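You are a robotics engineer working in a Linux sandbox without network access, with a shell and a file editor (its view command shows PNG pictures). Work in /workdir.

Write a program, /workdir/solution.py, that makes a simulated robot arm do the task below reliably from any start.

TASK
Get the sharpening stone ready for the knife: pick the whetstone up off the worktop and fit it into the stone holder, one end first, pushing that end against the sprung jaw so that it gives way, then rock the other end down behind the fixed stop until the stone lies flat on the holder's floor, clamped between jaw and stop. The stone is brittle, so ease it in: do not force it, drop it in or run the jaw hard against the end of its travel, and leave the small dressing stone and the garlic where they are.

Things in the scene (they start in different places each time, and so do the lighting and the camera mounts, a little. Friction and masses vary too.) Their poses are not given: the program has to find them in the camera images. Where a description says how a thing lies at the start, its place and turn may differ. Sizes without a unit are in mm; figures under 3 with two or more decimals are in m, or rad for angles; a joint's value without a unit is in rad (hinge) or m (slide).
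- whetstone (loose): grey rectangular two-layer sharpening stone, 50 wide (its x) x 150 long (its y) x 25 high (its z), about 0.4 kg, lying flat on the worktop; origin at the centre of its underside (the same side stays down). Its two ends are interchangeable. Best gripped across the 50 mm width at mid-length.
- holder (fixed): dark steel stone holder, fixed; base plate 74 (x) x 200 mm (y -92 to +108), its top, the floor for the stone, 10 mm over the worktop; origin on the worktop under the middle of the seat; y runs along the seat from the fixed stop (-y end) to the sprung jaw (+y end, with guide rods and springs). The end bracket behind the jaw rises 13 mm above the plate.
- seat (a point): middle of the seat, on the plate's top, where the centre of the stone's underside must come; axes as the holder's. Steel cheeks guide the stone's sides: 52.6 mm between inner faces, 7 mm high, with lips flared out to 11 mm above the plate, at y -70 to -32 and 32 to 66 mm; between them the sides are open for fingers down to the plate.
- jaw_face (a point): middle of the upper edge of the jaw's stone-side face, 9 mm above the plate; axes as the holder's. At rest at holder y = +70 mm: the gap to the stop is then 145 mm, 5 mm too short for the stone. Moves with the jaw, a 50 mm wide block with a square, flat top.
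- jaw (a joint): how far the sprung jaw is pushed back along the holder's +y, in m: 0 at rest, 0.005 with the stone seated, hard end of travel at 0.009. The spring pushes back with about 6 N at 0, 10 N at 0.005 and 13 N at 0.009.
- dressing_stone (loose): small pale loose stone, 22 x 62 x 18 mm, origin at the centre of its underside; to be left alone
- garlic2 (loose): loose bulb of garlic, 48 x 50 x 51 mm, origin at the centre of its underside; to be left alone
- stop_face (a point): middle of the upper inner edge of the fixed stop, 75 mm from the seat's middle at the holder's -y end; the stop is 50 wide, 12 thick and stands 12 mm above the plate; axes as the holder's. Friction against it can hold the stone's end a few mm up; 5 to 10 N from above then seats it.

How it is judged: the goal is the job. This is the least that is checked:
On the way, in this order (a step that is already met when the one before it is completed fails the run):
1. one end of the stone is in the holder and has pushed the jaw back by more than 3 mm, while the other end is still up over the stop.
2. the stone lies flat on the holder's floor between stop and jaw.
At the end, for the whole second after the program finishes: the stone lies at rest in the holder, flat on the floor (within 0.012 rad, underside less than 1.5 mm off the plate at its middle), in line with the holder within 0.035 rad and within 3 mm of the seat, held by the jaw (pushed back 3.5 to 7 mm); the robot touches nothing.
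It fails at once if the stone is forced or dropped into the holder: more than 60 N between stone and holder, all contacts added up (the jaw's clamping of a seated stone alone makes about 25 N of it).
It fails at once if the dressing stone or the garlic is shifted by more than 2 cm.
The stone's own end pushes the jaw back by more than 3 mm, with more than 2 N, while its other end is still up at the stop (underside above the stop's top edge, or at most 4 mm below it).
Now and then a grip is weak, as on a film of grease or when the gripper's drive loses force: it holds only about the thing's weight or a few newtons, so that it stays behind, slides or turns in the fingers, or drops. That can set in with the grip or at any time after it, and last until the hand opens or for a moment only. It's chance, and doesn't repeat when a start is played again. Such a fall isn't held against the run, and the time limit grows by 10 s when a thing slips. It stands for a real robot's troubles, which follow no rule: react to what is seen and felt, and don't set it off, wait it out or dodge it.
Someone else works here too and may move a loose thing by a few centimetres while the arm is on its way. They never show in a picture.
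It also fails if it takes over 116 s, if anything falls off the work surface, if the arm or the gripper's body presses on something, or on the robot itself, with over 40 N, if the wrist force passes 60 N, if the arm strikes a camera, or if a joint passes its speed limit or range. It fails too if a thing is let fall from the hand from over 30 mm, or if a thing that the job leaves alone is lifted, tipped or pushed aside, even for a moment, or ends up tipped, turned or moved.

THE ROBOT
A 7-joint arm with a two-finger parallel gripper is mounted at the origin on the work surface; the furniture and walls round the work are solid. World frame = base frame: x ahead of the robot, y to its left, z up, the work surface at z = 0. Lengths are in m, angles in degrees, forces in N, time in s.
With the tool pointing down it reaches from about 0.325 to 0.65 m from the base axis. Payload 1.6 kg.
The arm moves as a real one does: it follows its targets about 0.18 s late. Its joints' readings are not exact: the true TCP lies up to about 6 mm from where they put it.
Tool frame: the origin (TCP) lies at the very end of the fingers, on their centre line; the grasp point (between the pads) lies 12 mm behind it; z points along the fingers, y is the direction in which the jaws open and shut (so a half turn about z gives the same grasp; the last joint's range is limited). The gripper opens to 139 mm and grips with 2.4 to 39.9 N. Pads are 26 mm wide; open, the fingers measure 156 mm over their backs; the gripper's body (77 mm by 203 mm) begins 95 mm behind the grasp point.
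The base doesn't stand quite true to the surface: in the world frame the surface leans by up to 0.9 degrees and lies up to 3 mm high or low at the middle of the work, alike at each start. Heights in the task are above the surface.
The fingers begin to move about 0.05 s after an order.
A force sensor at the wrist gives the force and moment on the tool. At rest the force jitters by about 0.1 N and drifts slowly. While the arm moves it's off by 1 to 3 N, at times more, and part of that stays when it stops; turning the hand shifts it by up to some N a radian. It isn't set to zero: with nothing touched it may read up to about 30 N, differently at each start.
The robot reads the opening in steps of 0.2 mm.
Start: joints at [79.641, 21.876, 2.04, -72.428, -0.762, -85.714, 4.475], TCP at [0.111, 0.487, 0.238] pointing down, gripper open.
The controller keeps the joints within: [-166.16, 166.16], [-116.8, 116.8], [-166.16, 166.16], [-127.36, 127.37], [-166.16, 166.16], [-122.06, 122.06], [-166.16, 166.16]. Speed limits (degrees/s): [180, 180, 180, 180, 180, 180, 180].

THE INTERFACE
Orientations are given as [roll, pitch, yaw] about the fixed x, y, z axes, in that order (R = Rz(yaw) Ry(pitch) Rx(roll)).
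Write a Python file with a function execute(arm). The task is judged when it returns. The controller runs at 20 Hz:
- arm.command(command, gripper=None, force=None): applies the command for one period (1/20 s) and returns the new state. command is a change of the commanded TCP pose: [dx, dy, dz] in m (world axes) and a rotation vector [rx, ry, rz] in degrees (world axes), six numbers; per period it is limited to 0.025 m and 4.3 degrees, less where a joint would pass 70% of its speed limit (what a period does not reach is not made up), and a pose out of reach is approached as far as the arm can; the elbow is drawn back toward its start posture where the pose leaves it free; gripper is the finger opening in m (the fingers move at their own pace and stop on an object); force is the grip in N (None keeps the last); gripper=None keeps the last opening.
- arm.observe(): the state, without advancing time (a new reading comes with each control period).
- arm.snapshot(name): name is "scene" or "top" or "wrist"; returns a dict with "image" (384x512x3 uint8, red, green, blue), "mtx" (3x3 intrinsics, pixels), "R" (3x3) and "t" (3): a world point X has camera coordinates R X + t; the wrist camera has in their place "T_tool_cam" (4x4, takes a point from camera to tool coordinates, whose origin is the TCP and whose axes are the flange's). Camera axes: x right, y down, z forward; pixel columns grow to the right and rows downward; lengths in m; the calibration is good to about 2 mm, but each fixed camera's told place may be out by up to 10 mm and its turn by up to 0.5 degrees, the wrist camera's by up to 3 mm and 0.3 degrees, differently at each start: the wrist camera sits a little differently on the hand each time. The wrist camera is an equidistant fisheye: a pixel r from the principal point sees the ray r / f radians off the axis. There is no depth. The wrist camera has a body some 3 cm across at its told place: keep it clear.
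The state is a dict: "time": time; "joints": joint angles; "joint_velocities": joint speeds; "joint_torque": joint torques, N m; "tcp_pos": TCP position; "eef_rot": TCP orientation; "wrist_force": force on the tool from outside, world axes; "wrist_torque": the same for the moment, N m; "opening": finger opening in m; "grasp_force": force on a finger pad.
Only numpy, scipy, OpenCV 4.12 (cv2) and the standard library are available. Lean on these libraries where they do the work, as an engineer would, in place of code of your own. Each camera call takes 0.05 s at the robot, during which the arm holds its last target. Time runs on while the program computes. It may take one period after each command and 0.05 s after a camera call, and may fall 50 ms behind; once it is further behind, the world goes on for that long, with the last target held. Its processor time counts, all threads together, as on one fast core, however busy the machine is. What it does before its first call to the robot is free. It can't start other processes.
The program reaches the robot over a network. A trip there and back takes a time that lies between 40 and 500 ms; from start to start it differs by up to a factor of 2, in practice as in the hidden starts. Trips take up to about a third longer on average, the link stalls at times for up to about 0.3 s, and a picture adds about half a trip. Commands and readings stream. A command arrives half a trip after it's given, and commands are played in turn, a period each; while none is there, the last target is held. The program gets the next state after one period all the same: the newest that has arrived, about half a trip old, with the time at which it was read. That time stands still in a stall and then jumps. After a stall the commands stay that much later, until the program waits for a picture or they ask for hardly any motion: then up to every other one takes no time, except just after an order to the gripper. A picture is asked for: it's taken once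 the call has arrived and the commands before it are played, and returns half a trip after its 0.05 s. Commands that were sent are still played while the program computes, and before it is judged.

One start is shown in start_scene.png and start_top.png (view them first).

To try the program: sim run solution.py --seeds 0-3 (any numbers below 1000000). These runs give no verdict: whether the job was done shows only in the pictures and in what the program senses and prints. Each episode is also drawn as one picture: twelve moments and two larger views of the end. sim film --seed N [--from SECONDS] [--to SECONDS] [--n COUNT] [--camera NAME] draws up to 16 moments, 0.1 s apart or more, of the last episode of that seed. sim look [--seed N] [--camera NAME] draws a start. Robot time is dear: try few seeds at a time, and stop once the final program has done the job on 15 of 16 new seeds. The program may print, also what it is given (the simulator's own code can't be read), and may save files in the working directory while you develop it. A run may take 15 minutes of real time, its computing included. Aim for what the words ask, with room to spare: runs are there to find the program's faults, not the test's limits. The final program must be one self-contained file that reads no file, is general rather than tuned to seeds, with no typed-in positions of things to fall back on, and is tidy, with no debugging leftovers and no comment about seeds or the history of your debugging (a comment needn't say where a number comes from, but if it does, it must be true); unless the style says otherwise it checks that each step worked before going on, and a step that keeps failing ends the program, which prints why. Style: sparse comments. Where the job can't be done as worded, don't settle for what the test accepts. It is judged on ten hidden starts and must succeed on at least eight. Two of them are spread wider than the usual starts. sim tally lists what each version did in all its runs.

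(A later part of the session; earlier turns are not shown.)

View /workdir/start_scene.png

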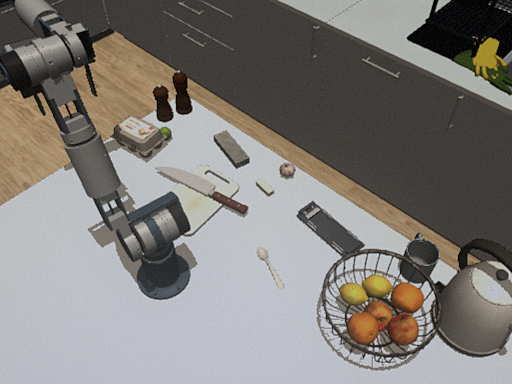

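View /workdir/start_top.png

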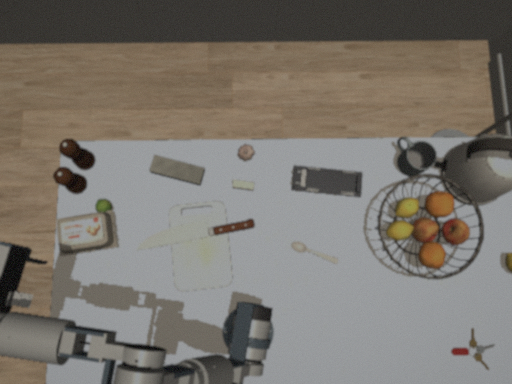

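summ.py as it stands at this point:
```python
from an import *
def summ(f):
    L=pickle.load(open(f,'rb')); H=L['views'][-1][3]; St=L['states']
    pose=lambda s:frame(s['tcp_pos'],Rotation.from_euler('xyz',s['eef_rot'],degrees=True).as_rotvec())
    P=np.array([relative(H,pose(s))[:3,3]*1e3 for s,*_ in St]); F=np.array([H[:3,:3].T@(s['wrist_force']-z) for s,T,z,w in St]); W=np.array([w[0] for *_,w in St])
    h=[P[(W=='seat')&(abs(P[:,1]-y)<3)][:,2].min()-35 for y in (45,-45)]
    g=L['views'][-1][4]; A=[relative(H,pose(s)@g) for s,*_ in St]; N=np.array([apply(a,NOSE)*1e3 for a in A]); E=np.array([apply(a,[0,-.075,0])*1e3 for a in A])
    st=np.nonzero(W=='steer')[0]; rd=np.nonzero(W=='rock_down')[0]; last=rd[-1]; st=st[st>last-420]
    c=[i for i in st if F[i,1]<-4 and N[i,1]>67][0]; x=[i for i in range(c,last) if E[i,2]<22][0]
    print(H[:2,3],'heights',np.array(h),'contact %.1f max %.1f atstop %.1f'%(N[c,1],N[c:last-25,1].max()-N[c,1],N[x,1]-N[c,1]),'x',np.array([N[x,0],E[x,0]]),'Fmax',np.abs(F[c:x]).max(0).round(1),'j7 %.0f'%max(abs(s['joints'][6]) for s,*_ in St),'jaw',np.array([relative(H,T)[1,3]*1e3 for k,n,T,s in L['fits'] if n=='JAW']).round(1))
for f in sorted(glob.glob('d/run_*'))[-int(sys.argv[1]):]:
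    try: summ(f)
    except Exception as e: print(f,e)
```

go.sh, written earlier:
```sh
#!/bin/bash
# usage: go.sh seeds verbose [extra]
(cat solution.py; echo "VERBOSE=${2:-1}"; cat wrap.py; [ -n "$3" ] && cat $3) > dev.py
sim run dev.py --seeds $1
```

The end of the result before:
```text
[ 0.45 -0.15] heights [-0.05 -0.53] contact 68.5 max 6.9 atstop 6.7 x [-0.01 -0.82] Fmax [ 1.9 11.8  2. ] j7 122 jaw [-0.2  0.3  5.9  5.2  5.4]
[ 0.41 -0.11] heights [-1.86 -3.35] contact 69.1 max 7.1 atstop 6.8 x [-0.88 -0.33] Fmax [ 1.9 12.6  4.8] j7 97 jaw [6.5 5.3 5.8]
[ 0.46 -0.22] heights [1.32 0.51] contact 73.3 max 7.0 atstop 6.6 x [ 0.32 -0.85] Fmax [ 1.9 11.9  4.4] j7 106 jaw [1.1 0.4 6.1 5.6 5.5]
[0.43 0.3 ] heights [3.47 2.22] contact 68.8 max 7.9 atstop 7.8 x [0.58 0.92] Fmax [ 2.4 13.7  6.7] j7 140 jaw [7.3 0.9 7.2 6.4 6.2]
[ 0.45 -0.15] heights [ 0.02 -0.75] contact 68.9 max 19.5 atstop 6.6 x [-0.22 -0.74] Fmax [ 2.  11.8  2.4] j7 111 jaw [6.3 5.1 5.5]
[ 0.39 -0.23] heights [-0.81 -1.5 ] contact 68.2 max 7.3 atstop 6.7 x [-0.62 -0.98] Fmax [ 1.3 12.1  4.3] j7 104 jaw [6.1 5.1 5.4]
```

```bash
cd /workdir; cat solution.py; awk 'length>120{print FILENAME": "FNR}' solution.py
```

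```text
"""Pick up the whetstone and rock it into its sprung holder."""
from itertools import islice

import cv2
import numpy as np
from scipy.optimize import least_squares
from scipy.spatial.transform import Rotation

MM = 0.001
PERIOD = 0.05
UP = np.array([0.0, 0.0, 1.0])

LENGTH, WIDTH, HEIGHT = 150 * MM, 50 * MM, 25 * MM
FLOOR, JAW_Y, JAW_HEIGHT = 10 * MM, 70 * MM, 9 * MM
JAW_SEATED, JAW_PUSHED = 5 * MM, 6.8 * MM
TILT = np.radians(8)
# The point on the stone's leading face that bears on the jaw's upper edge.
NOSE = np.array([0, LENGTH / 2, 8.5 * MM])

MOST_LEAD = np.array([7, 25, 7]) * MM
OPEN, GRIP = 66 * MM, 39.9
SURVEY_HEIGHT, CARRY_HEIGHT = 0.2, 0.075
ATTEMPTS, LAST_START = 6, 100


class StepFailed(Exception):
    pass


def frame(shift=(0, 0, 0), turn=(0, 0, 0)):
    T = np.eye(4)
    T[:3, :3] = Rotation.from_rotvec(turn).as_matrix()
    T[:3, 3] = shift
    return T


def offsets(T):
    return np.r_[T[:3, 3], Rotation.from_matrix(T[:3, :3]).as_rotvec()]


def apply(T, points):
    return np.asarray(points) @ T[:3, :3].T + T[:3, 3]


def relative(a, b):
    return np.linalg.solve(a, b)


def heading(T):
    return np.arctan2(T[1, 1], T[0, 1])


def level(T, height):
    return frame([T[0, 3], T[1, 3], height], (heading(T) - np.pi / 2) * UP)


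def ease(seconds):
    t = np.linspace(0, 1, int(seconds / PERIOD) + 2)[1:]
    return t * t * (3 - 2 * t)


def spread(x, y, z, pitch, roll, yaw):
    return np.r_[np.array([x, y, z]) * MM, np.radians([pitch, roll, yaw])]


HALF_TURN = frame(turn=np.pi * UP)
# The tool over an object's origin, fingers down, wrist camera toward the object's +y.
HAND = frame(turn=np.pi * np.sqrt([0.5, 0.5, 0]))
# A little off the middle, so that the gripper's body hides neither end of the stone from the camera.
GRASP = frame([0, -2.5 * MM, 9 * MM]) @ HAND


class Outline:
    """Straight edges (start, end, contrast), in mm, cut into short pieces.

    Contrast is +1 if the left side is the brighter one seen from above, -1 if the right, 0 if either.
    """

    def __init__(self, edges):
        pieces, contrasts, indices = [], [], []
        for index, (start, end, contrast) in enumerate(edges):
            count = max(1, round(np.linalg.norm(np.subtract(end, start)) / 16))
            pieces.append(np.linspace(start, end, count * 20).reshape(count, 20, 3) * MM)
            contrasts += [contrast] * count
            indices += [index] * count
        self.points, self.contrast, self.edge = np.concatenate(pieces), np.array(contrasts), np.array(indices)


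def along(x, y0, y1, z, contrast=0):
    return [((s * x, y0, z), (s * x, y1, z), s * contrast) for s in (1, -1)]


def across(x, y, z, contrast=0):
    return [((-x, y, z), (x, y, z), contrast)]


PLATE_SIDES = along(37, -86, 102, 9, -1)
BRACKET_BACK, STOP_BACK = across(10, 106.5, 23, 1), across(22, -87, 22, -1)
JAW_FRONT, JAW_BACK, JAW_SIDES = across(22, 69.7, 19, 1), across(10, 82.4, 19, -1), along(24.7, 73, 80, 19, 1)
END_EDGES = across(22, 75, 25) + across(22, -75, 25)
STONE = Outline(along(25, -72, 72, 25) + END_EDGES)
HELD_STONE = Outline(along(25, 20, 72, 25) + along(25, -72, -30, 25) + END_EDGES)
STONE_ENDS = Outline(END_EDGES)
EMPTY_HOLDER = Outline(PLATE_SIDES + BRACKET_BACK + STOP_BACK + JAW_FRONT + JAW_BACK + JAW_SIDES)
SEAT_ENDS = Outline(JAW_FRONT + STOP_BACK)
JAW = Outline(JAW_BACK + JAW_SIDES)


class View:
    """A picture from a fixed camera or, given the tool's pose, from the wrist camera."""

    def __init__(self, shot, tool=None):
        self.image = shot["image"].astype(np.float32)
        self.mtx, self.tool = shot["mtx"], tool
        if tool is None:
            self.from_world = np.vstack([np.c_[shot["R"], shot["t"]], [0, 0, 0, 1]])
        else:
            self.from_world = np.linalg.inv(tool @ shot["T_tool_cam"])
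            # Cut off the gripper's dark body, which fills the foot of the picture.
            brightness = np.median(self.image[331:360, 235:275], axis=(1, 2))
            self.image = self.image[:331 + np.argmin(np.diff(brightness))]

    def project(self, points):
        p = apply(self.from_world, points)
        rays = p[..., :2] / np.maximum(p[..., 2:], 0.01)
        if self.tool is None:
            return rays @ self.mtx[:2, :2].T + self.mtx[:2, 2]
        return cv2.fisheye.distortPoints(rays.reshape(-1, 1, 2), self.mtx, np.zeros(4)).reshape(rays.shape)

    def sample(self, pixels):
        grid = pixels.reshape(len(pixels), -1, 2).astype(np.float32)
        colours = cv2.remap(self.image, grid, None, cv2.INTER_CUBIC, borderMode=cv2.BORDER_REPLICATE)
        return colours.reshape(pixels.shape[:-1] + (3,))

    def edges(self, outline, pose, reach):
        """For each piece, the image edge within reach pixels: its place, normal and strength."""
        pixels = self.project(apply(pose, outline.points))
        tangent = pixels[:, -1] - pixels[:, 0]
        normal = tangent[:, ::-1] * [1, -1] / np.linalg.norm(tangent, axis=1, keepdims=True)
        steps = np.arange(-reach - 1, reach + 1.01, 0.25)
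        profiles = self.sample(pixels[:, :, None] + steps[:, None] * normal[:, None, None])
        changes, steps = profiles[:, :, 6:] - profiles[:, :, :-6], steps[3:-3]
        change, contrast = changes.mean(1), outline.contrast[:, None]
        response = np.where(contrast == 0, np.sqrt((change ** 2).mean(2)), change.mean(2) * contrast)
        # A real edge is the same all along a piece; a shadow's is ragged.
        steady = np.abs(change.mean(2)) / np.sqrt((changes.mean(3) ** 2).mean(1) + 1e-6)
        middle = response[:, 1:-1]
        peaks = (middle >= response[:, :-2]) & (middle > response[:, 2:])
        merit = peaks * np.sqrt(middle.clip(0)) * steady[:, 1:-1] ** 2 * np.exp(-0.5 * (steps[1:-1] / reach) ** 2)
        best = 1 + np.argmax(merit, axis=1)
        rows = np.arange(len(best))
        a, b, c = (response[rows, best + k] for k in (-1, 0, 1))
        shift = steps[best] + 0.25 * np.clip(0.5 * (a - c) / np.minimum(a - 2 * b + c, -1e-6), -1, 1)
        strength = peaks[rows, best - 1] * steady[rows, best] * np.clip((b - 2) / 5, 0, 1)
        return pixels[:, 9:11].mean(1) + shift[:, None] * normal, normal, strength

    def fit(self, outline, guess, doubt, reaches=(5, 3, 1.5, 1.5)):
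        """The pose that lays the outline on the image's edges, and each edge's support (0 to 1)."""
        centres = outline.points[:, 9:11].mean(1)

        def pose(x):
            return guess @ frame(*np.split(x * doubt, 2))

        def miss(x):
            return ((self.project(apply(pose(x), centres)) - found) * normal).sum(1)

        def residuals(x):
            return np.r_[strength * reach / 4 * np.arctan(miss(x) * 4 / reach), 0.3 * x]

        x = np.zeros(6)
        for reach in reaches:
            found, normal, strength = self.edges(outline, pose(x), reach)
            x = least_squares(residuals, x, method="lm", max_nfev=60, ftol=1e-3).x
        good = strength * np.exp(-0.5 * (miss(x) / 0.7) ** 2)
        return pose(x), np.bincount(outline.edge, good) / np.bincount(outline.edge)

    def grey(self, stone):
        """Whether the stone's top would be of one tint all over."""
        grid = np.stack(np.broadcast_arrays(np.linspace(-20, 20, 11), np.linspace(-70, 70, 36)[:, None], 25), -1)
        colours = np.log(cv2.blur(self.sample(self.project(apply(stone, grid * MM))), (3, 3)).clip(0) + 8)
        return np.percentile(np.abs(colours - colours.mean(2, keepdims=True)).max(2), 95) < 0.2

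    def rectangles(self, width, length, centre, radius, cell, count=4):
        """Level poses of the clearest plain rectangles within reach, in the plane through centre."""
        n = int(2 * (radius + length / 2) / cell)
        axis = (np.arange(n) - n / 2) * cell
        ground = np.stack(np.broadcast_arrays(axis, axis[:, None], 0.0), -1) + centre
        image = np.log(self.sample(self.project(ground)).clip(0) + 8)
        distance = np.hypot(ground[..., 0], ground[..., 1])
        mask = np.uint8((np.linalg.norm(ground - centre, axis=2) < radius) & (distance > 0.26) & (distance < 0.66))
        w, l = width / cell, length / cell

        def step(turned, size, shift):
            smooth = cv2.blur(turned, size)
            change = np.roll(smooth, shift, (0, 1)) - np.roll(smooth, np.negative(shift), (0, 1))
            change = np.sqrt(cv2.transform(change * change, np.full((1, 3), 1 / 3)))
            return change / (change + 0.08)

        def at(values, dx, dy):
            return values[(rows + round(dy)) % n, (cols + round(dx)) % n]

        found = []
        for angle in range(0, 180, 4):
            turn = cv2.getRotationMatrix2D((n / 2, n / 2), angle, 1)
            rows, cols = np.nonzero(cv2.warpAffine(mask, turn, (n, n), flags=cv2.INTER_NEAREST))
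            turned = cv2.warpAffine(image, turn, (n, n), borderMode=cv2.BORDER_REPLICATE)
            side, end = step(turned, (1, int(l / 3) | 1), (0, 1)), step(turned, (int(w - 2) | 1, 1), (1, 0))
            sides = [sum(at(side, s * w / 2, k * l / 3) for k in (-1, 0, 1)) / 3 for s in (-1, 1)]
            ends = [at(cv2.dilate(end, np.ones((3, 1))), 0, s * l / 2) for s in (-1, 1)]
            inside = at(cv2.blur(side + end, (int(w - 6) | 1, int(l - 6) | 1)), 0, 0)
            score = np.prod(sides + ends, axis=0) ** 0.25 - 0.5 * inside
            for _ in range(count if len(score) else 0):
                k = np.argmax(score)
                place = (cv2.invertAffineTransform(turn) @ [cols[k], rows[k], 1] - n / 2) * cell + centre[:2]
                found.append((score[k], angle, place))
                score[np.hypot(rows - rows[k], cols - cols[k]) < w / 2] = -1
        best = []
        for _, angle, place in sorted(found, key=lambda item: -item[0]):
            if len(best) < count and all(np.linalg.norm(place - other[:2, 3]) > width / 4 for other in best):
                best.append(frame([*place, 0], np.radians(angle) * UP))
        return best


class Robot:
    # Turns are interpolated about this attitude, which keeps the last joint from going the long way round.
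    MIDDLE = Rotation.from_euler("xyz", [180, 0, 50], degrees=True)

    def __init__(self, arm):
        self.arm = arm
        self.state = arm.observe()
        self.target = self.pose
        self.zero = self.state["wrist_force"]
        self.holding = False
        self.fresh = True

    @property
    def pose(self):
        turn = Rotation.from_euler("xyz", self.state["eef_rot"], degrees=True)
        return frame(self.state["tcp_pos"], turn.as_rotvec())

    @property
    def force(self):
        return self.state["wrist_force"] - self.zero

    def nearer_end(self, pose):
        """The same place, its ends named for the least turn that keeps the last joint well inside its range."""
        def cost(option):
            beyond = np.cos(heading(option) - np.arctan2(pose[1, 3], pose[0, 3]) - np.radians(45)) < -0.2
            return beyond, -option[:3, 1] @ self.target[:3, 0]

        return min(pose, pose @ HALF_TURN, key=cost)

    def step(self, target, **gripper):
        turn = Rotation.from_matrix(target[:3, :3] @ self.target[:3, :3].T).as_rotvec(degrees=True)
        state = self.arm.command(np.r_[target[:3, 3] - self.target[:3, 3], turn], **gripper)
        self.fresh = state["time"] > self.state["time"]
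        self.state, self.target = state, target
        if self.holding and state["opening"] < WIDTH - 5 * MM:
            self.holding = False
            raise StepFailed("the stone slipped out of the fingers")

    def wait(self, seconds):
        """Hold still; returns the force at the end."""
        forces = []
        for _ in range(round(seconds / PERIOD)):
            self.step(self.target)
            forces.append(self.force)
        return np.mean(forces[-4:], axis=0)

    def tare(self):
        self.zero = self.zero + self.wait(0.2)

    def move(self, goal, speed=0.3, turn_speed=60, limit=np.inf):
        """Ease along a straight line; fails if the force passes limit."""
        start, end = (np.r_[T[:3, 3], (Rotation.from_matrix(T[:3, :3]) * self.MIDDLE.inv()).as_rotvec()]
                      for T in (self.target, goal))
        way = end - start
        seconds = max(np.linalg.norm(way[:3]) / speed, np.linalg.norm(way[3:]) / np.radians(turn_speed), 0.25)
        for share in ease(1.5 * seconds):
            x = start + share * way
            self.step(frame(x[:3], (Rotation.from_rotvec(x[3:]) * self.MIDDLE).as_rotvec()))
            if np.linalg.norm(self.force) > limit:
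                self.move(self.pose)
                raise StepFailed("the hand met something in its way")

    def rise(self, height, speed=0.2):
        self.move(frame(max(height - self.target[2, 3], 0) * UP) @ self.target, speed)

    def press(self, force, distance, speed):
        """Creep down, slowing as the force builds; returns whether it was reached."""
        lowest = self.target[2, 3] - distance
        felt = 0
        while self.target[2, 3] > lowest:
            felt += 0.5 * (self.force[2] - felt)
            if felt > force:
                return True
            pace = speed * np.clip(1 - felt / force, 0.25, 1) if self.fresh else 0
            self.step(frame(-pace * PERIOD * UP) @ self.target)
        return self.wait(0.6)[2] > force

    def fingers(self, opening, force=GRIP):
        self.step(self.target, gripper=opening, force=force)
        self.wait(0.6)
        for _ in range(20):
            before = self.state
            self.wait(0.15)
            still = self.state["time"] > before["time"] and abs(self.state["opening"] - before["opening"]) < 0.3 * MM
            if still and (abs(self.state["opening"] - opening) < 2 * MM or self.state["grasp_force"] > 1):
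                break

    def look(self):
        self.wait(0.5)
        shot = self.arm.snapshot("wrist")
        self.state = self.arm.observe()
        return View(shot, self.pose)


class Job:
    def __init__(self, arm):
        self.robot = Robot(arm)
        self.home = self.robot.pose
        self.holder = None
        self.grip = np.linalg.inv(GRASP)
        self.centring = np.eye(4)
        self.picked_from = None
        self.last_held = None

    def over_holder(self, pose):
        x, y, _ = relative(self.holder, pose)[:3, 3]
        return abs(x) < 0.06 and -0.115 < y < 0.13

    def in_line(self, pose):
        return self.over_holder(pose) and pose[:3, 1] @ self.holder[:3, 1] > 0.95

    def find_holder(self, top):
        robot = self.robot
        for guess in top.rectangles(74 * MM, 200 * MM, [0.45, 0, FLOOR], 0.42, 3.6 * MM, 3):
            robot.move(level(robot.nearer_end(guess), SURVEY_HEIGHT) @ HAND)
            view = robot.look()
            plates = view.rectangles(74 * MM, 200 * MM, guess[:3, 3] + FLOOR * UP, 0.04, 2.5 * MM, 2)
            fits = [view.fit(EMPTY_HOLDER, plate @ turn @ frame([0, -8 * MM, 0]), spread(5, 5, 5, 0.7, 0.7, 2))
                    for plate in plates for turn in (np.eye(4), HALF_TURN)]
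            holder, support = max(fits, key=lambda fit: fit[1].mean())
            if support.mean() < 0.6:
                continue
            holder = level(holder, holder[2, 3])
            robot.move(frame(0.05 * UP) @ holder @ HAND, 0.2)
            robot.wait(0.3)
            holder, support = robot.look().fit(EMPTY_HOLDER, holder, spread(3, 3, 4, 0.4, 0.4, 1))
            # Commands are only changes, so the target is taken from where the arm has come to rest.
            robot.target = robot.pose
            robot.rise(SURVEY_HEIGHT, 0.3)
            if support.mean() > 0.7:
                self.holder = holder
                return
        raise StepFailed("the holder was not found")

    def stone_hypotheses(self, view, near, radius):
        """Poses to start a fit from, each with its doubt. Once handled, the stone may be propped on something."""
        def lying(heights, doubt):
            for height in heights:
                for guess in view.rectangles(WIDTH, LENGTH, [*near[:2, 3], height + HEIGHT], radius, 2.5 * MM):
                    yield level(guess, height), doubt

        ground = near[2, 3] if near[2, 3] < 5 * MM else 0
        yield from lying(ground + np.array([-3, -9, 3]) * MM, spread(4, 4, 5, 0.7, 0.7, 2))
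        if self.picked_from is not None:
            for y in np.arange(-7, -30, -6) * MM:
                yield self.holder @ frame([0, y, FLOOR + 6 * MM], [-0.085, 0, 0]), spread(2, 4, 2, 1, 1, 1)
            yield from lying(self.holder[2, 3] + np.array([10, 17, 24]) * MM, spread(4, 4, 4, 3, 2, 2))

    def spot_stone(self, view, near, radius, table_support):
        """The stone's pose within radius of near, or None."""
        # The empty seat has much the outline of a stone, so a fit there needs more support.
        _, seat_ends = view.fit(SEAT_ENDS, self.holder, spread(0, 2, 2, 0, 0, 0), (2, 1.5))
        occupied = self.over_holder(near) and seat_ends.min() < 0.5
        best, best_merit = None, 0
        for guess, doubt in self.stone_hypotheses(view, near, radius):
            stone, support = view.fit(STONE, guess, doubt, (6, 3, 1.5))
            if self.over_holder(stone):
                lowest, needed = FLOOR - 4 * MM, 0.55 if occupied else 0.85
            else:
                lowest, needed = -15 * MM, table_support
            raised = stone[2, 3] - self.holder[2, 3]
            merit = support.mean() - 3 * abs(raised)
            if merit > best_merit and raised > lowest and support.mean() > needed and support.min() > 0.25:
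                if view.grey(stone):
                    best, best_merit = stone, merit
            if best_merit > 0.85:
                break
        return best

    def stone_guesses(self, top):
        if top is None:
            yield self.last_held
            self.robot.move(self.home)
            self.robot.wait(0.3)
            yield from self.stone_guesses(View(self.robot.arm.snapshot("top")))
            return
        for guess in top.rectangles(WIDTH, LENGTH, [0.45, 0, HEIGHT], 0.42, 3.6 * MM, 8):
            if not self.over_holder(guess):
                yield guess

    def find_stone(self, top):
        for guess in islice(self.stone_guesses(top), 5):
            guess = level(self.graspable(guess), 0)
            self.robot.move(frame(SURVEY_HEIGHT * UP) @ guess @ HAND)
            stone = self.spot_stone(self.robot.look(), guess, 0.15, 0.7)
            if stone is not None:
                stone[2, 3] = max(stone[2, 3], self.holder[2, 3] - 5 * MM)
                return self.graspable(stone)
        raise StepFailed("the stone was not found")

    def graspable(self, stone):
        """The stone's pose without roll, its leading end toward the jaw if it lies in the holder."""
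        stone = next(filter(self.in_line, (stone, stone @ HALF_TURN)), self.robot.nearer_end(stone))
        return level(stone, stone[2, 3]) @ frame(turn=[np.arcsin(stone[2, 1]), 0, 0])

    def pick(self, stone):
        robot = self.robot
        robot.step(robot.target, gripper=OPEN, force=GRIP)
        robot.move(level(stone, SURVEY_HEIGHT) @ HAND)
        for _ in range(4):
            robot.move(stone @ frame(36 * MM * UP) @ GRASP, 0.2)
            found = self.spot_stone(robot.look(), stone, 0.07, 0.62)
            if found is None:
                raise StepFailed("the stone is not where it was")
            before, stone = stone, self.graspable(found)
            moved = offsets(relative(before, stone))
            if np.linalg.norm(moved[:2]) < 5 * MM and abs(moved[5]) < 0.06:
                break
            robot.rise(0.08)
            robot.move(level(stone, robot.target[2, 3]) @ HAND)
        else:
            raise StepFailed("the stone does not keep still")
        robot.tare()
        robot.move(stone @ GRASP, 0.035, limit=12)
        robot.wait(0.3)
        robot.fingers(0)
        self.picked_from = stone
        self.grip = np.linalg.inv(GRASP) @ self.centring
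        if abs(robot.state["opening"] - WIDTH) > 3 * MM:
            raise StepFailed("the fingers did not close on the stone")
        robot.holding = True
        robot.rise(robot.target[2, 3] + 15 * MM, 0.05)
        self.check_grip(robot.look(), not self.over_holder(stone))

    def check_grip(self, view, sides):
        """Measure the stone's place in the hand. Over the holder its sides can't be told from the holder's edges."""
        outline, doubt = (HELD_STONE, spread(3, 3, 2, 0.7, 0.1, 0.5)) if sides else (STONE_ENDS, spread(0, 3, 1, 1.5, 0, 0))
        stone, support = view.fit(outline, view.tool @ self.grip, doubt)
        self.grip = relative(view.tool, stone)
        x, y, z, pitch, _, yaw = offsets(GRASP @ self.grip)
        if support[-1] < 0.3 or support.mean() < 0.5 or abs(y) > 7 * MM or abs(z) > 7.5 * MM or abs(pitch) > 0.08:
            raise StepFailed("the stone has slipped in the fingers")
        if self.robot.state["grasp_force"] < GRIP / 3:
            raise StepFailed("the grip is weak")
        self.centring = frame([x, 0, 0], yaw * UP)

    def jaw_travel(self, view):
        jaw, support = view.fit(JAW, self.holder @ frame([0, 3.5 * MM, 0]), spread(1, 10, 0, 0, 0, 0), (9, 3, 1.5))
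        if support[0] < 0.3:
            raise StepFailed("the jaw cannot be seen")
        return relative(self.holder, jaw)[1, 3]

    def hand_for(self, nose, tilt):
        """The tool's pose that puts the stone's nose at this place in the holder."""
        return self.holder @ frame(nose, [-tilt, 0, 0]) @ frame(-NOSE) @ np.linalg.inv(self.grip)

    def nose(self, tool):
        return apply(relative(self.holder, tool @ self.grip), NOSE)

    def steer(self, nose, tilt):
        """One period of steering the nose to a place. The arm gives under load, so its target has to lead."""
        robot = self.robot
        lead = self.nose(robot.target) - nose
        if robot.fresh:
            rate = (nose - self.nose(robot.pose)) * [0.5, 1.3, 0.4]
            load = robot.force @ self.holder[:3, :3]
            if load[1] < -4:
                rate += (load - load.clip(-1, 1)) * [0.45, 0, 0.25] * MM
            lead += rate.clip(-8 * MM, 8 * MM) * PERIOD
        robot.step(self.hand_for(nose + lead.clip(-MOST_LEAD, MOST_LEAD), tilt))
        if np.linalg.norm(robot.force) > 22:
            raise StepFailed("the stone is jammed")

    def lower_leading_end(self):
        robot = self.robot
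        short_of_jaw = np.array([0, JAW_Y - 4 * MM, FLOOR + NOSE[2]])
        if self.in_line(self.picked_from):
            robot.move(self.hand_for(short_of_jaw + 22 * MM * UP, TILT / 2), 0.05, 15)
        else:
            robot.rise(self.picked_from[2, 3] + CARRY_HEIGHT + GRASP[2, 3])
            robot.move(self.hand_for(short_of_jaw + (CARRY_HEIGHT - FLOOR) * UP, 0))
        robot.move(self.hand_for(short_of_jaw + 17 * MM * UP, TILT), 0.1, 20, limit=20)
        self.check_grip(robot.look(), False)
        robot.tare()
        robot.move(self.hand_for(short_of_jaw + 4 * MM * UP, TILT), 0.03, limit=15)
        if not robot.press(2, 12 * MM, 3 * MM):
            raise StepFailed("the stone did not reach the holder's floor")
        # The pictures fix the trailing end's height well, and this touch fixes the leading end's.
        error = self.nose(robot.pose)[2] - short_of_jaw[2]
        if abs(error) > 6 * MM:
            raise StepFailed("the stone's end has caught on the holder")
        heel = frame([0, -LENGTH / 2, HEIGHT])
        self.grip = self.grip @ heel @ frame(turn=[-error / LENGTH, 0, 0]) @ np.linalg.inv(heel)
        robot.move(self.hand_for(short_of_jaw + 0.7 * MM * UP, TILT), 0.03, 10)

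    def push_jaw(self):
        robot = self.robot
        nose = np.array([0, JAW_Y + JAW_SEATED, FLOOR + NOSE[2] + 0.7 * MM])
        # The spring's preload keeps the jaw still while the force builds, which shows just where it is.
        for _ in range(round(4 / PERIOD)):
            self.steer(nose, TILT)
            contact = self.nose(robot.pose)[1]
            if -robot.force @ self.holder[:3, 1] > 4 and contact > JAW_Y - 3 * MM:
                break
        else:
            raise StepFailed("the jaw was not felt")
        nose[1] = contact + JAW_PUSHED
        for _ in range(3):
            for _ in range(round(6 / PERIOD)):
                self.steer(nose, TILT)
                if abs(self.nose(robot.pose)[1] - nose[1]) < 0.7 * MM:
                    break
            # The picture errs on the high side; if it shows less than was felt, the stone has slid in the fingers.
            travel = self.jaw_travel(robot.look())
            slide = self.nose(robot.pose)[1] - contact - travel
            if slide > 0.7 * MM:
                contact += slide
                nose[1] += slide
            if travel < 2 * MM or contact > JAW_Y + 6 * MM:
                break
            if travel > JAW_SEATED + 0.7 * MM:
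                return nose
        raise StepFailed("the stone does not hold the jaw back")

    def rock_down(self, nose):
        robot = self.robot
        for share in ease(2.5):
            self.steer(nose, TILT * (1 - share))
        robot.wait(0.3)
        robot.move(self.hand_for(nose - [0, JAW_PUSHED - JAW_SEATED, 0], 0), 0.012, limit=25)
        robot.wait(0.3)
        if not robot.press(8, 8 * MM, 3 * MM):
            raise StepFailed("the stone did not come down on the holder's floor")
        robot.move(frame(1 * MM * UP) @ robot.target)
        robot.holding = False
        robot.fingers(OPEN)

    def seat(self):
        """Press each end of the clamped stone down with the fingertips, then check the result."""
        robot = self.robot
        above = FLOOR + HEIGHT + 14 * MM
        robot.move(self.holder @ frame(above * UP) @ HAND, 0.1)
        if not self.clamped(robot.look()):
            raise StepFailed("the stone is not clamped between jaw and stop")
        robot.step(robot.target, gripper=24 * MM, force=GRIP)
        heights = []
        for y in (45 * MM, -45 * MM):
            robot.move(self.holder @ frame([0, y, above - 3 * MM]) @ HAND, 0.15)
            robot.move(self.holder @ frame([0, y, above - 9 * MM]) @ HAND, 0.02)
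            robot.wait(0.3)
            robot.tare()
            if not robot.press(6.5, 16 * MM, 4 * MM):
                raise StepFailed("the stone was not felt in the holder")
            robot.wait(0.3)
            heights.append(relative(self.holder, robot.pose)[2, 3] - FLOOR - HEIGHT)
            robot.move(self.holder @ frame([0, y, above - 3 * MM]) @ HAND, 0.05)
        robot.move(self.holder @ frame((above + 0.02) * UP) @ HAND, 0.15)
        if max(heights) > 6.5 * MM or np.ptp(heights) > 2.5 * MM or not self.clamped(robot.look()):
            raise StepFailed("the stone does not lie flat in the holder")

    def clamped(self, view):
        return 3 * MM < self.jaw_travel(view) < 7.5 * MM

    def let_go(self, error):
        """Say what went wrong, lay the stone down if it is still in the hand, and open the fingers."""
        robot = self.robot
        print(f"At {robot.state['time']:.0f} s {error}.")
        self.last_held = robot.pose @ self.grip
        if robot.holding:
            robot.holding = False
            robot.move(robot.pose, 0.02)
            robot.wait(0.5)
            rest = self.holder[2, 3] + FLOOR if self.over_holder(self.last_held) else self.picked_from[2, 3] - 5 * MM
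            robot.step(robot.target, gripper=0, force=15)
            robot.press(4.5, self.last_held[2, 3] - rest, 7 * MM)
            robot.wait(0.3)
            robot.move(robot.pose, 0.02)
        robot.fingers(OPEN)

    def insert(self):
        self.lower_leading_end()
        try:
            self.rock_down(self.push_jaw())
        except StepFailed as error:
            # The stone may have gone in all the same; seating it starts with a look.
            self.let_go(error)
        self.seat()

    def run(self):
        top = View(self.robot.arm.snapshot("top"))
        self.find_holder(top)
        for _ in range(ATTEMPTS):
            try:
                self.pick(self.find_stone(top))
                self.insert()
                print("The stone is seated.")
                return
            except StepFailed as error:
                self.let_go(error)
                self.robot.rise(SURVEY_HEIGHT)
                top = None
            if self.robot.state["time"] > LAST_START:
                raise StepFailed("there is no time for another attempt")
        raise StepFailed(f"no success in {ATTEMPTS} attempts")


def execute(arm):
    try:
        Job(arm).run()
    except StepFailed as error:
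        print(f"Stopped: {error}.")
solution.py: 450
```

```bash
cd /workdir; python3 - <<'E'
s=open('solution.py').read()
def rep(a,b,n=1):
    global s
    assert s.count(a)==n,a
    s=s.replace(a,b)
rep("FLOOR, JAW_Y, JAW_HEIGHT = 10 * MM, 70 * MM, 9 * MM","FLOOR, JAW_Y = 10 * MM, 70 * MM")
rep('''            if not robot.press(6.5, 16 * MM, 4 * MM):
                raise StepFailed("the stone was not felt in the holder")
            robot.wait(0.3)
''','''            robot.press(4, 14 * MM, 4 * MM)
            robot.wait(0.4)
            if not robot.press(10.5, 8 * MM, 3 * MM):
                raise StepFailed("the stone was not felt in the holder")
            robot.wait(0.2)
''')
rep('''        outline, doubt = (HELD_STONE, spread(3, 3, 2, 0.7, 0.1, 0.5)) if sides else (STONE_ENDS, spread(0, 3, 1, 1.5, 0, 0))
        stone, support = view.fit(outline, view.tool @ self.grip, doubt)
''','''        if sides:
            stone, support = view.fit(HELD_STONE, view.tool @ self.grip, spread(3, 3, 2, 0.7, 0.1, 0.5))
        else:
            stone, support = view.fit(STONE_ENDS, view.tool @ self.grip, spread(0, 3, 1, 1.5, 0, 0))
''')
rep("[0.45, 0, FLOOR], 0.42,","WORK_CENTRE + FLOOR * UP, WORK_RADIUS,")
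rep("[0.45, 0, HEIGHT], 0.42,","WORK_CENTRE + HEIGHT * UP, WORK_RADIUS,")
rep("ATTEMPTS, LAST_START = 6, 100","WORK_CENTRE, WORK_RADIUS = np.array([0.45, 0, 0]), 0.42\nATTEMPTS, LAST_START_TIME = 6, 95")
rep("> LAST_START:","> LAST_START_TIME:")
rep("def fingers(self, opening, force=GRIP):\n        self.step(self.target, gripper=opening, force=force)","def fingers(self, opening):\n        self.step(self.target, gripper=opening, force=GRIP)")
rep('''def spread(x, y, z, pitch, roll, yaw):
''','''def spread(x, y, z, pitch, roll, yaw):
    """How far a guessed pose may be out, from mm and degrees."""
''')
rep('''    def stone_guesses(self, top):
''','''    def stone_guesses(self, top):
        """Places to look, from the top picture or, without one, first where the stone was last held."""
''')
open('solution.py','w').write(s)
E
awk 'length>120{print FNR}' solution.py; ./go.sh 200-202 0 chk.py; python3 summ.py 3
```

```text
seed 200: ran (79.48 s, 0.42 s of it while the program computed)
  peaks (forces smoothed over 0.04 s; joint_speed as a share of its limit): {'wrist_N': 13.66, 'joint_speed': 0.4}
  printed:
    The stone is seated.
    CHECK bracket, stone+55, stone-55, stop [-7.05  1.36  0.86  0.75]
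seed 201: ran (80.12 s, 0.62 s of it while the program computed)
  peaks (forces smoothed over 0.04 s; joint_speed as a share of its limit): {'wrist_N': 13.4, 'joint_speed': 0.37}
  printed:
    The stone is seated.
    CHECK bracket, stone+55, stone-55, stop [-5.63  1.44  0.83  0.67]
seed 202: ran (71.3 s, 0.59 s of it while the program computed)
  peaks (forces smoothed over 0.04 s; joint_speed as a share of its limit): {'wrist_N': 13.11, 'joint_speed': 0.37}
  printed:
    The stone is seated.
    CHECK bracket, stone+55, stone-55, stop [2.13 2.17 1.79 1.69]
seed 200 drawn, picture: /workdir/pics/film_19_200.png
seed 201 drawn, picture: /workdir/pics/film_19_201.png
seed 202 drawn, picture: /workdir/pics/film_19_202.png
3 run
[ 0.45 -0.18] heights [2.1  1.75] contact 68.5 max 7.4 atstop 6.9 x [ 0.07 -0.05] Fmax [ 0.9 12.3  2.3] j7 130 jaw [7.2 5.2 5.4]
[ 0.45 -0.27] heights [1.34 0.81] contact 68.7 max 7.6 atstop 7.0 x [-0.71 -0.87] Fmax [ 1.4 12.5  2.5] j7 126 jaw [6.2 5.2 5.3]
[ 0.44 -0.29] heights [1.28 0.84] contact 68.7 max 7.0 atstop 6.7 x [-0.15 -0.68] Fmax [ 1.4 11.6  3.5] j7 123 jaw [5.9 5.2 5.4]
```

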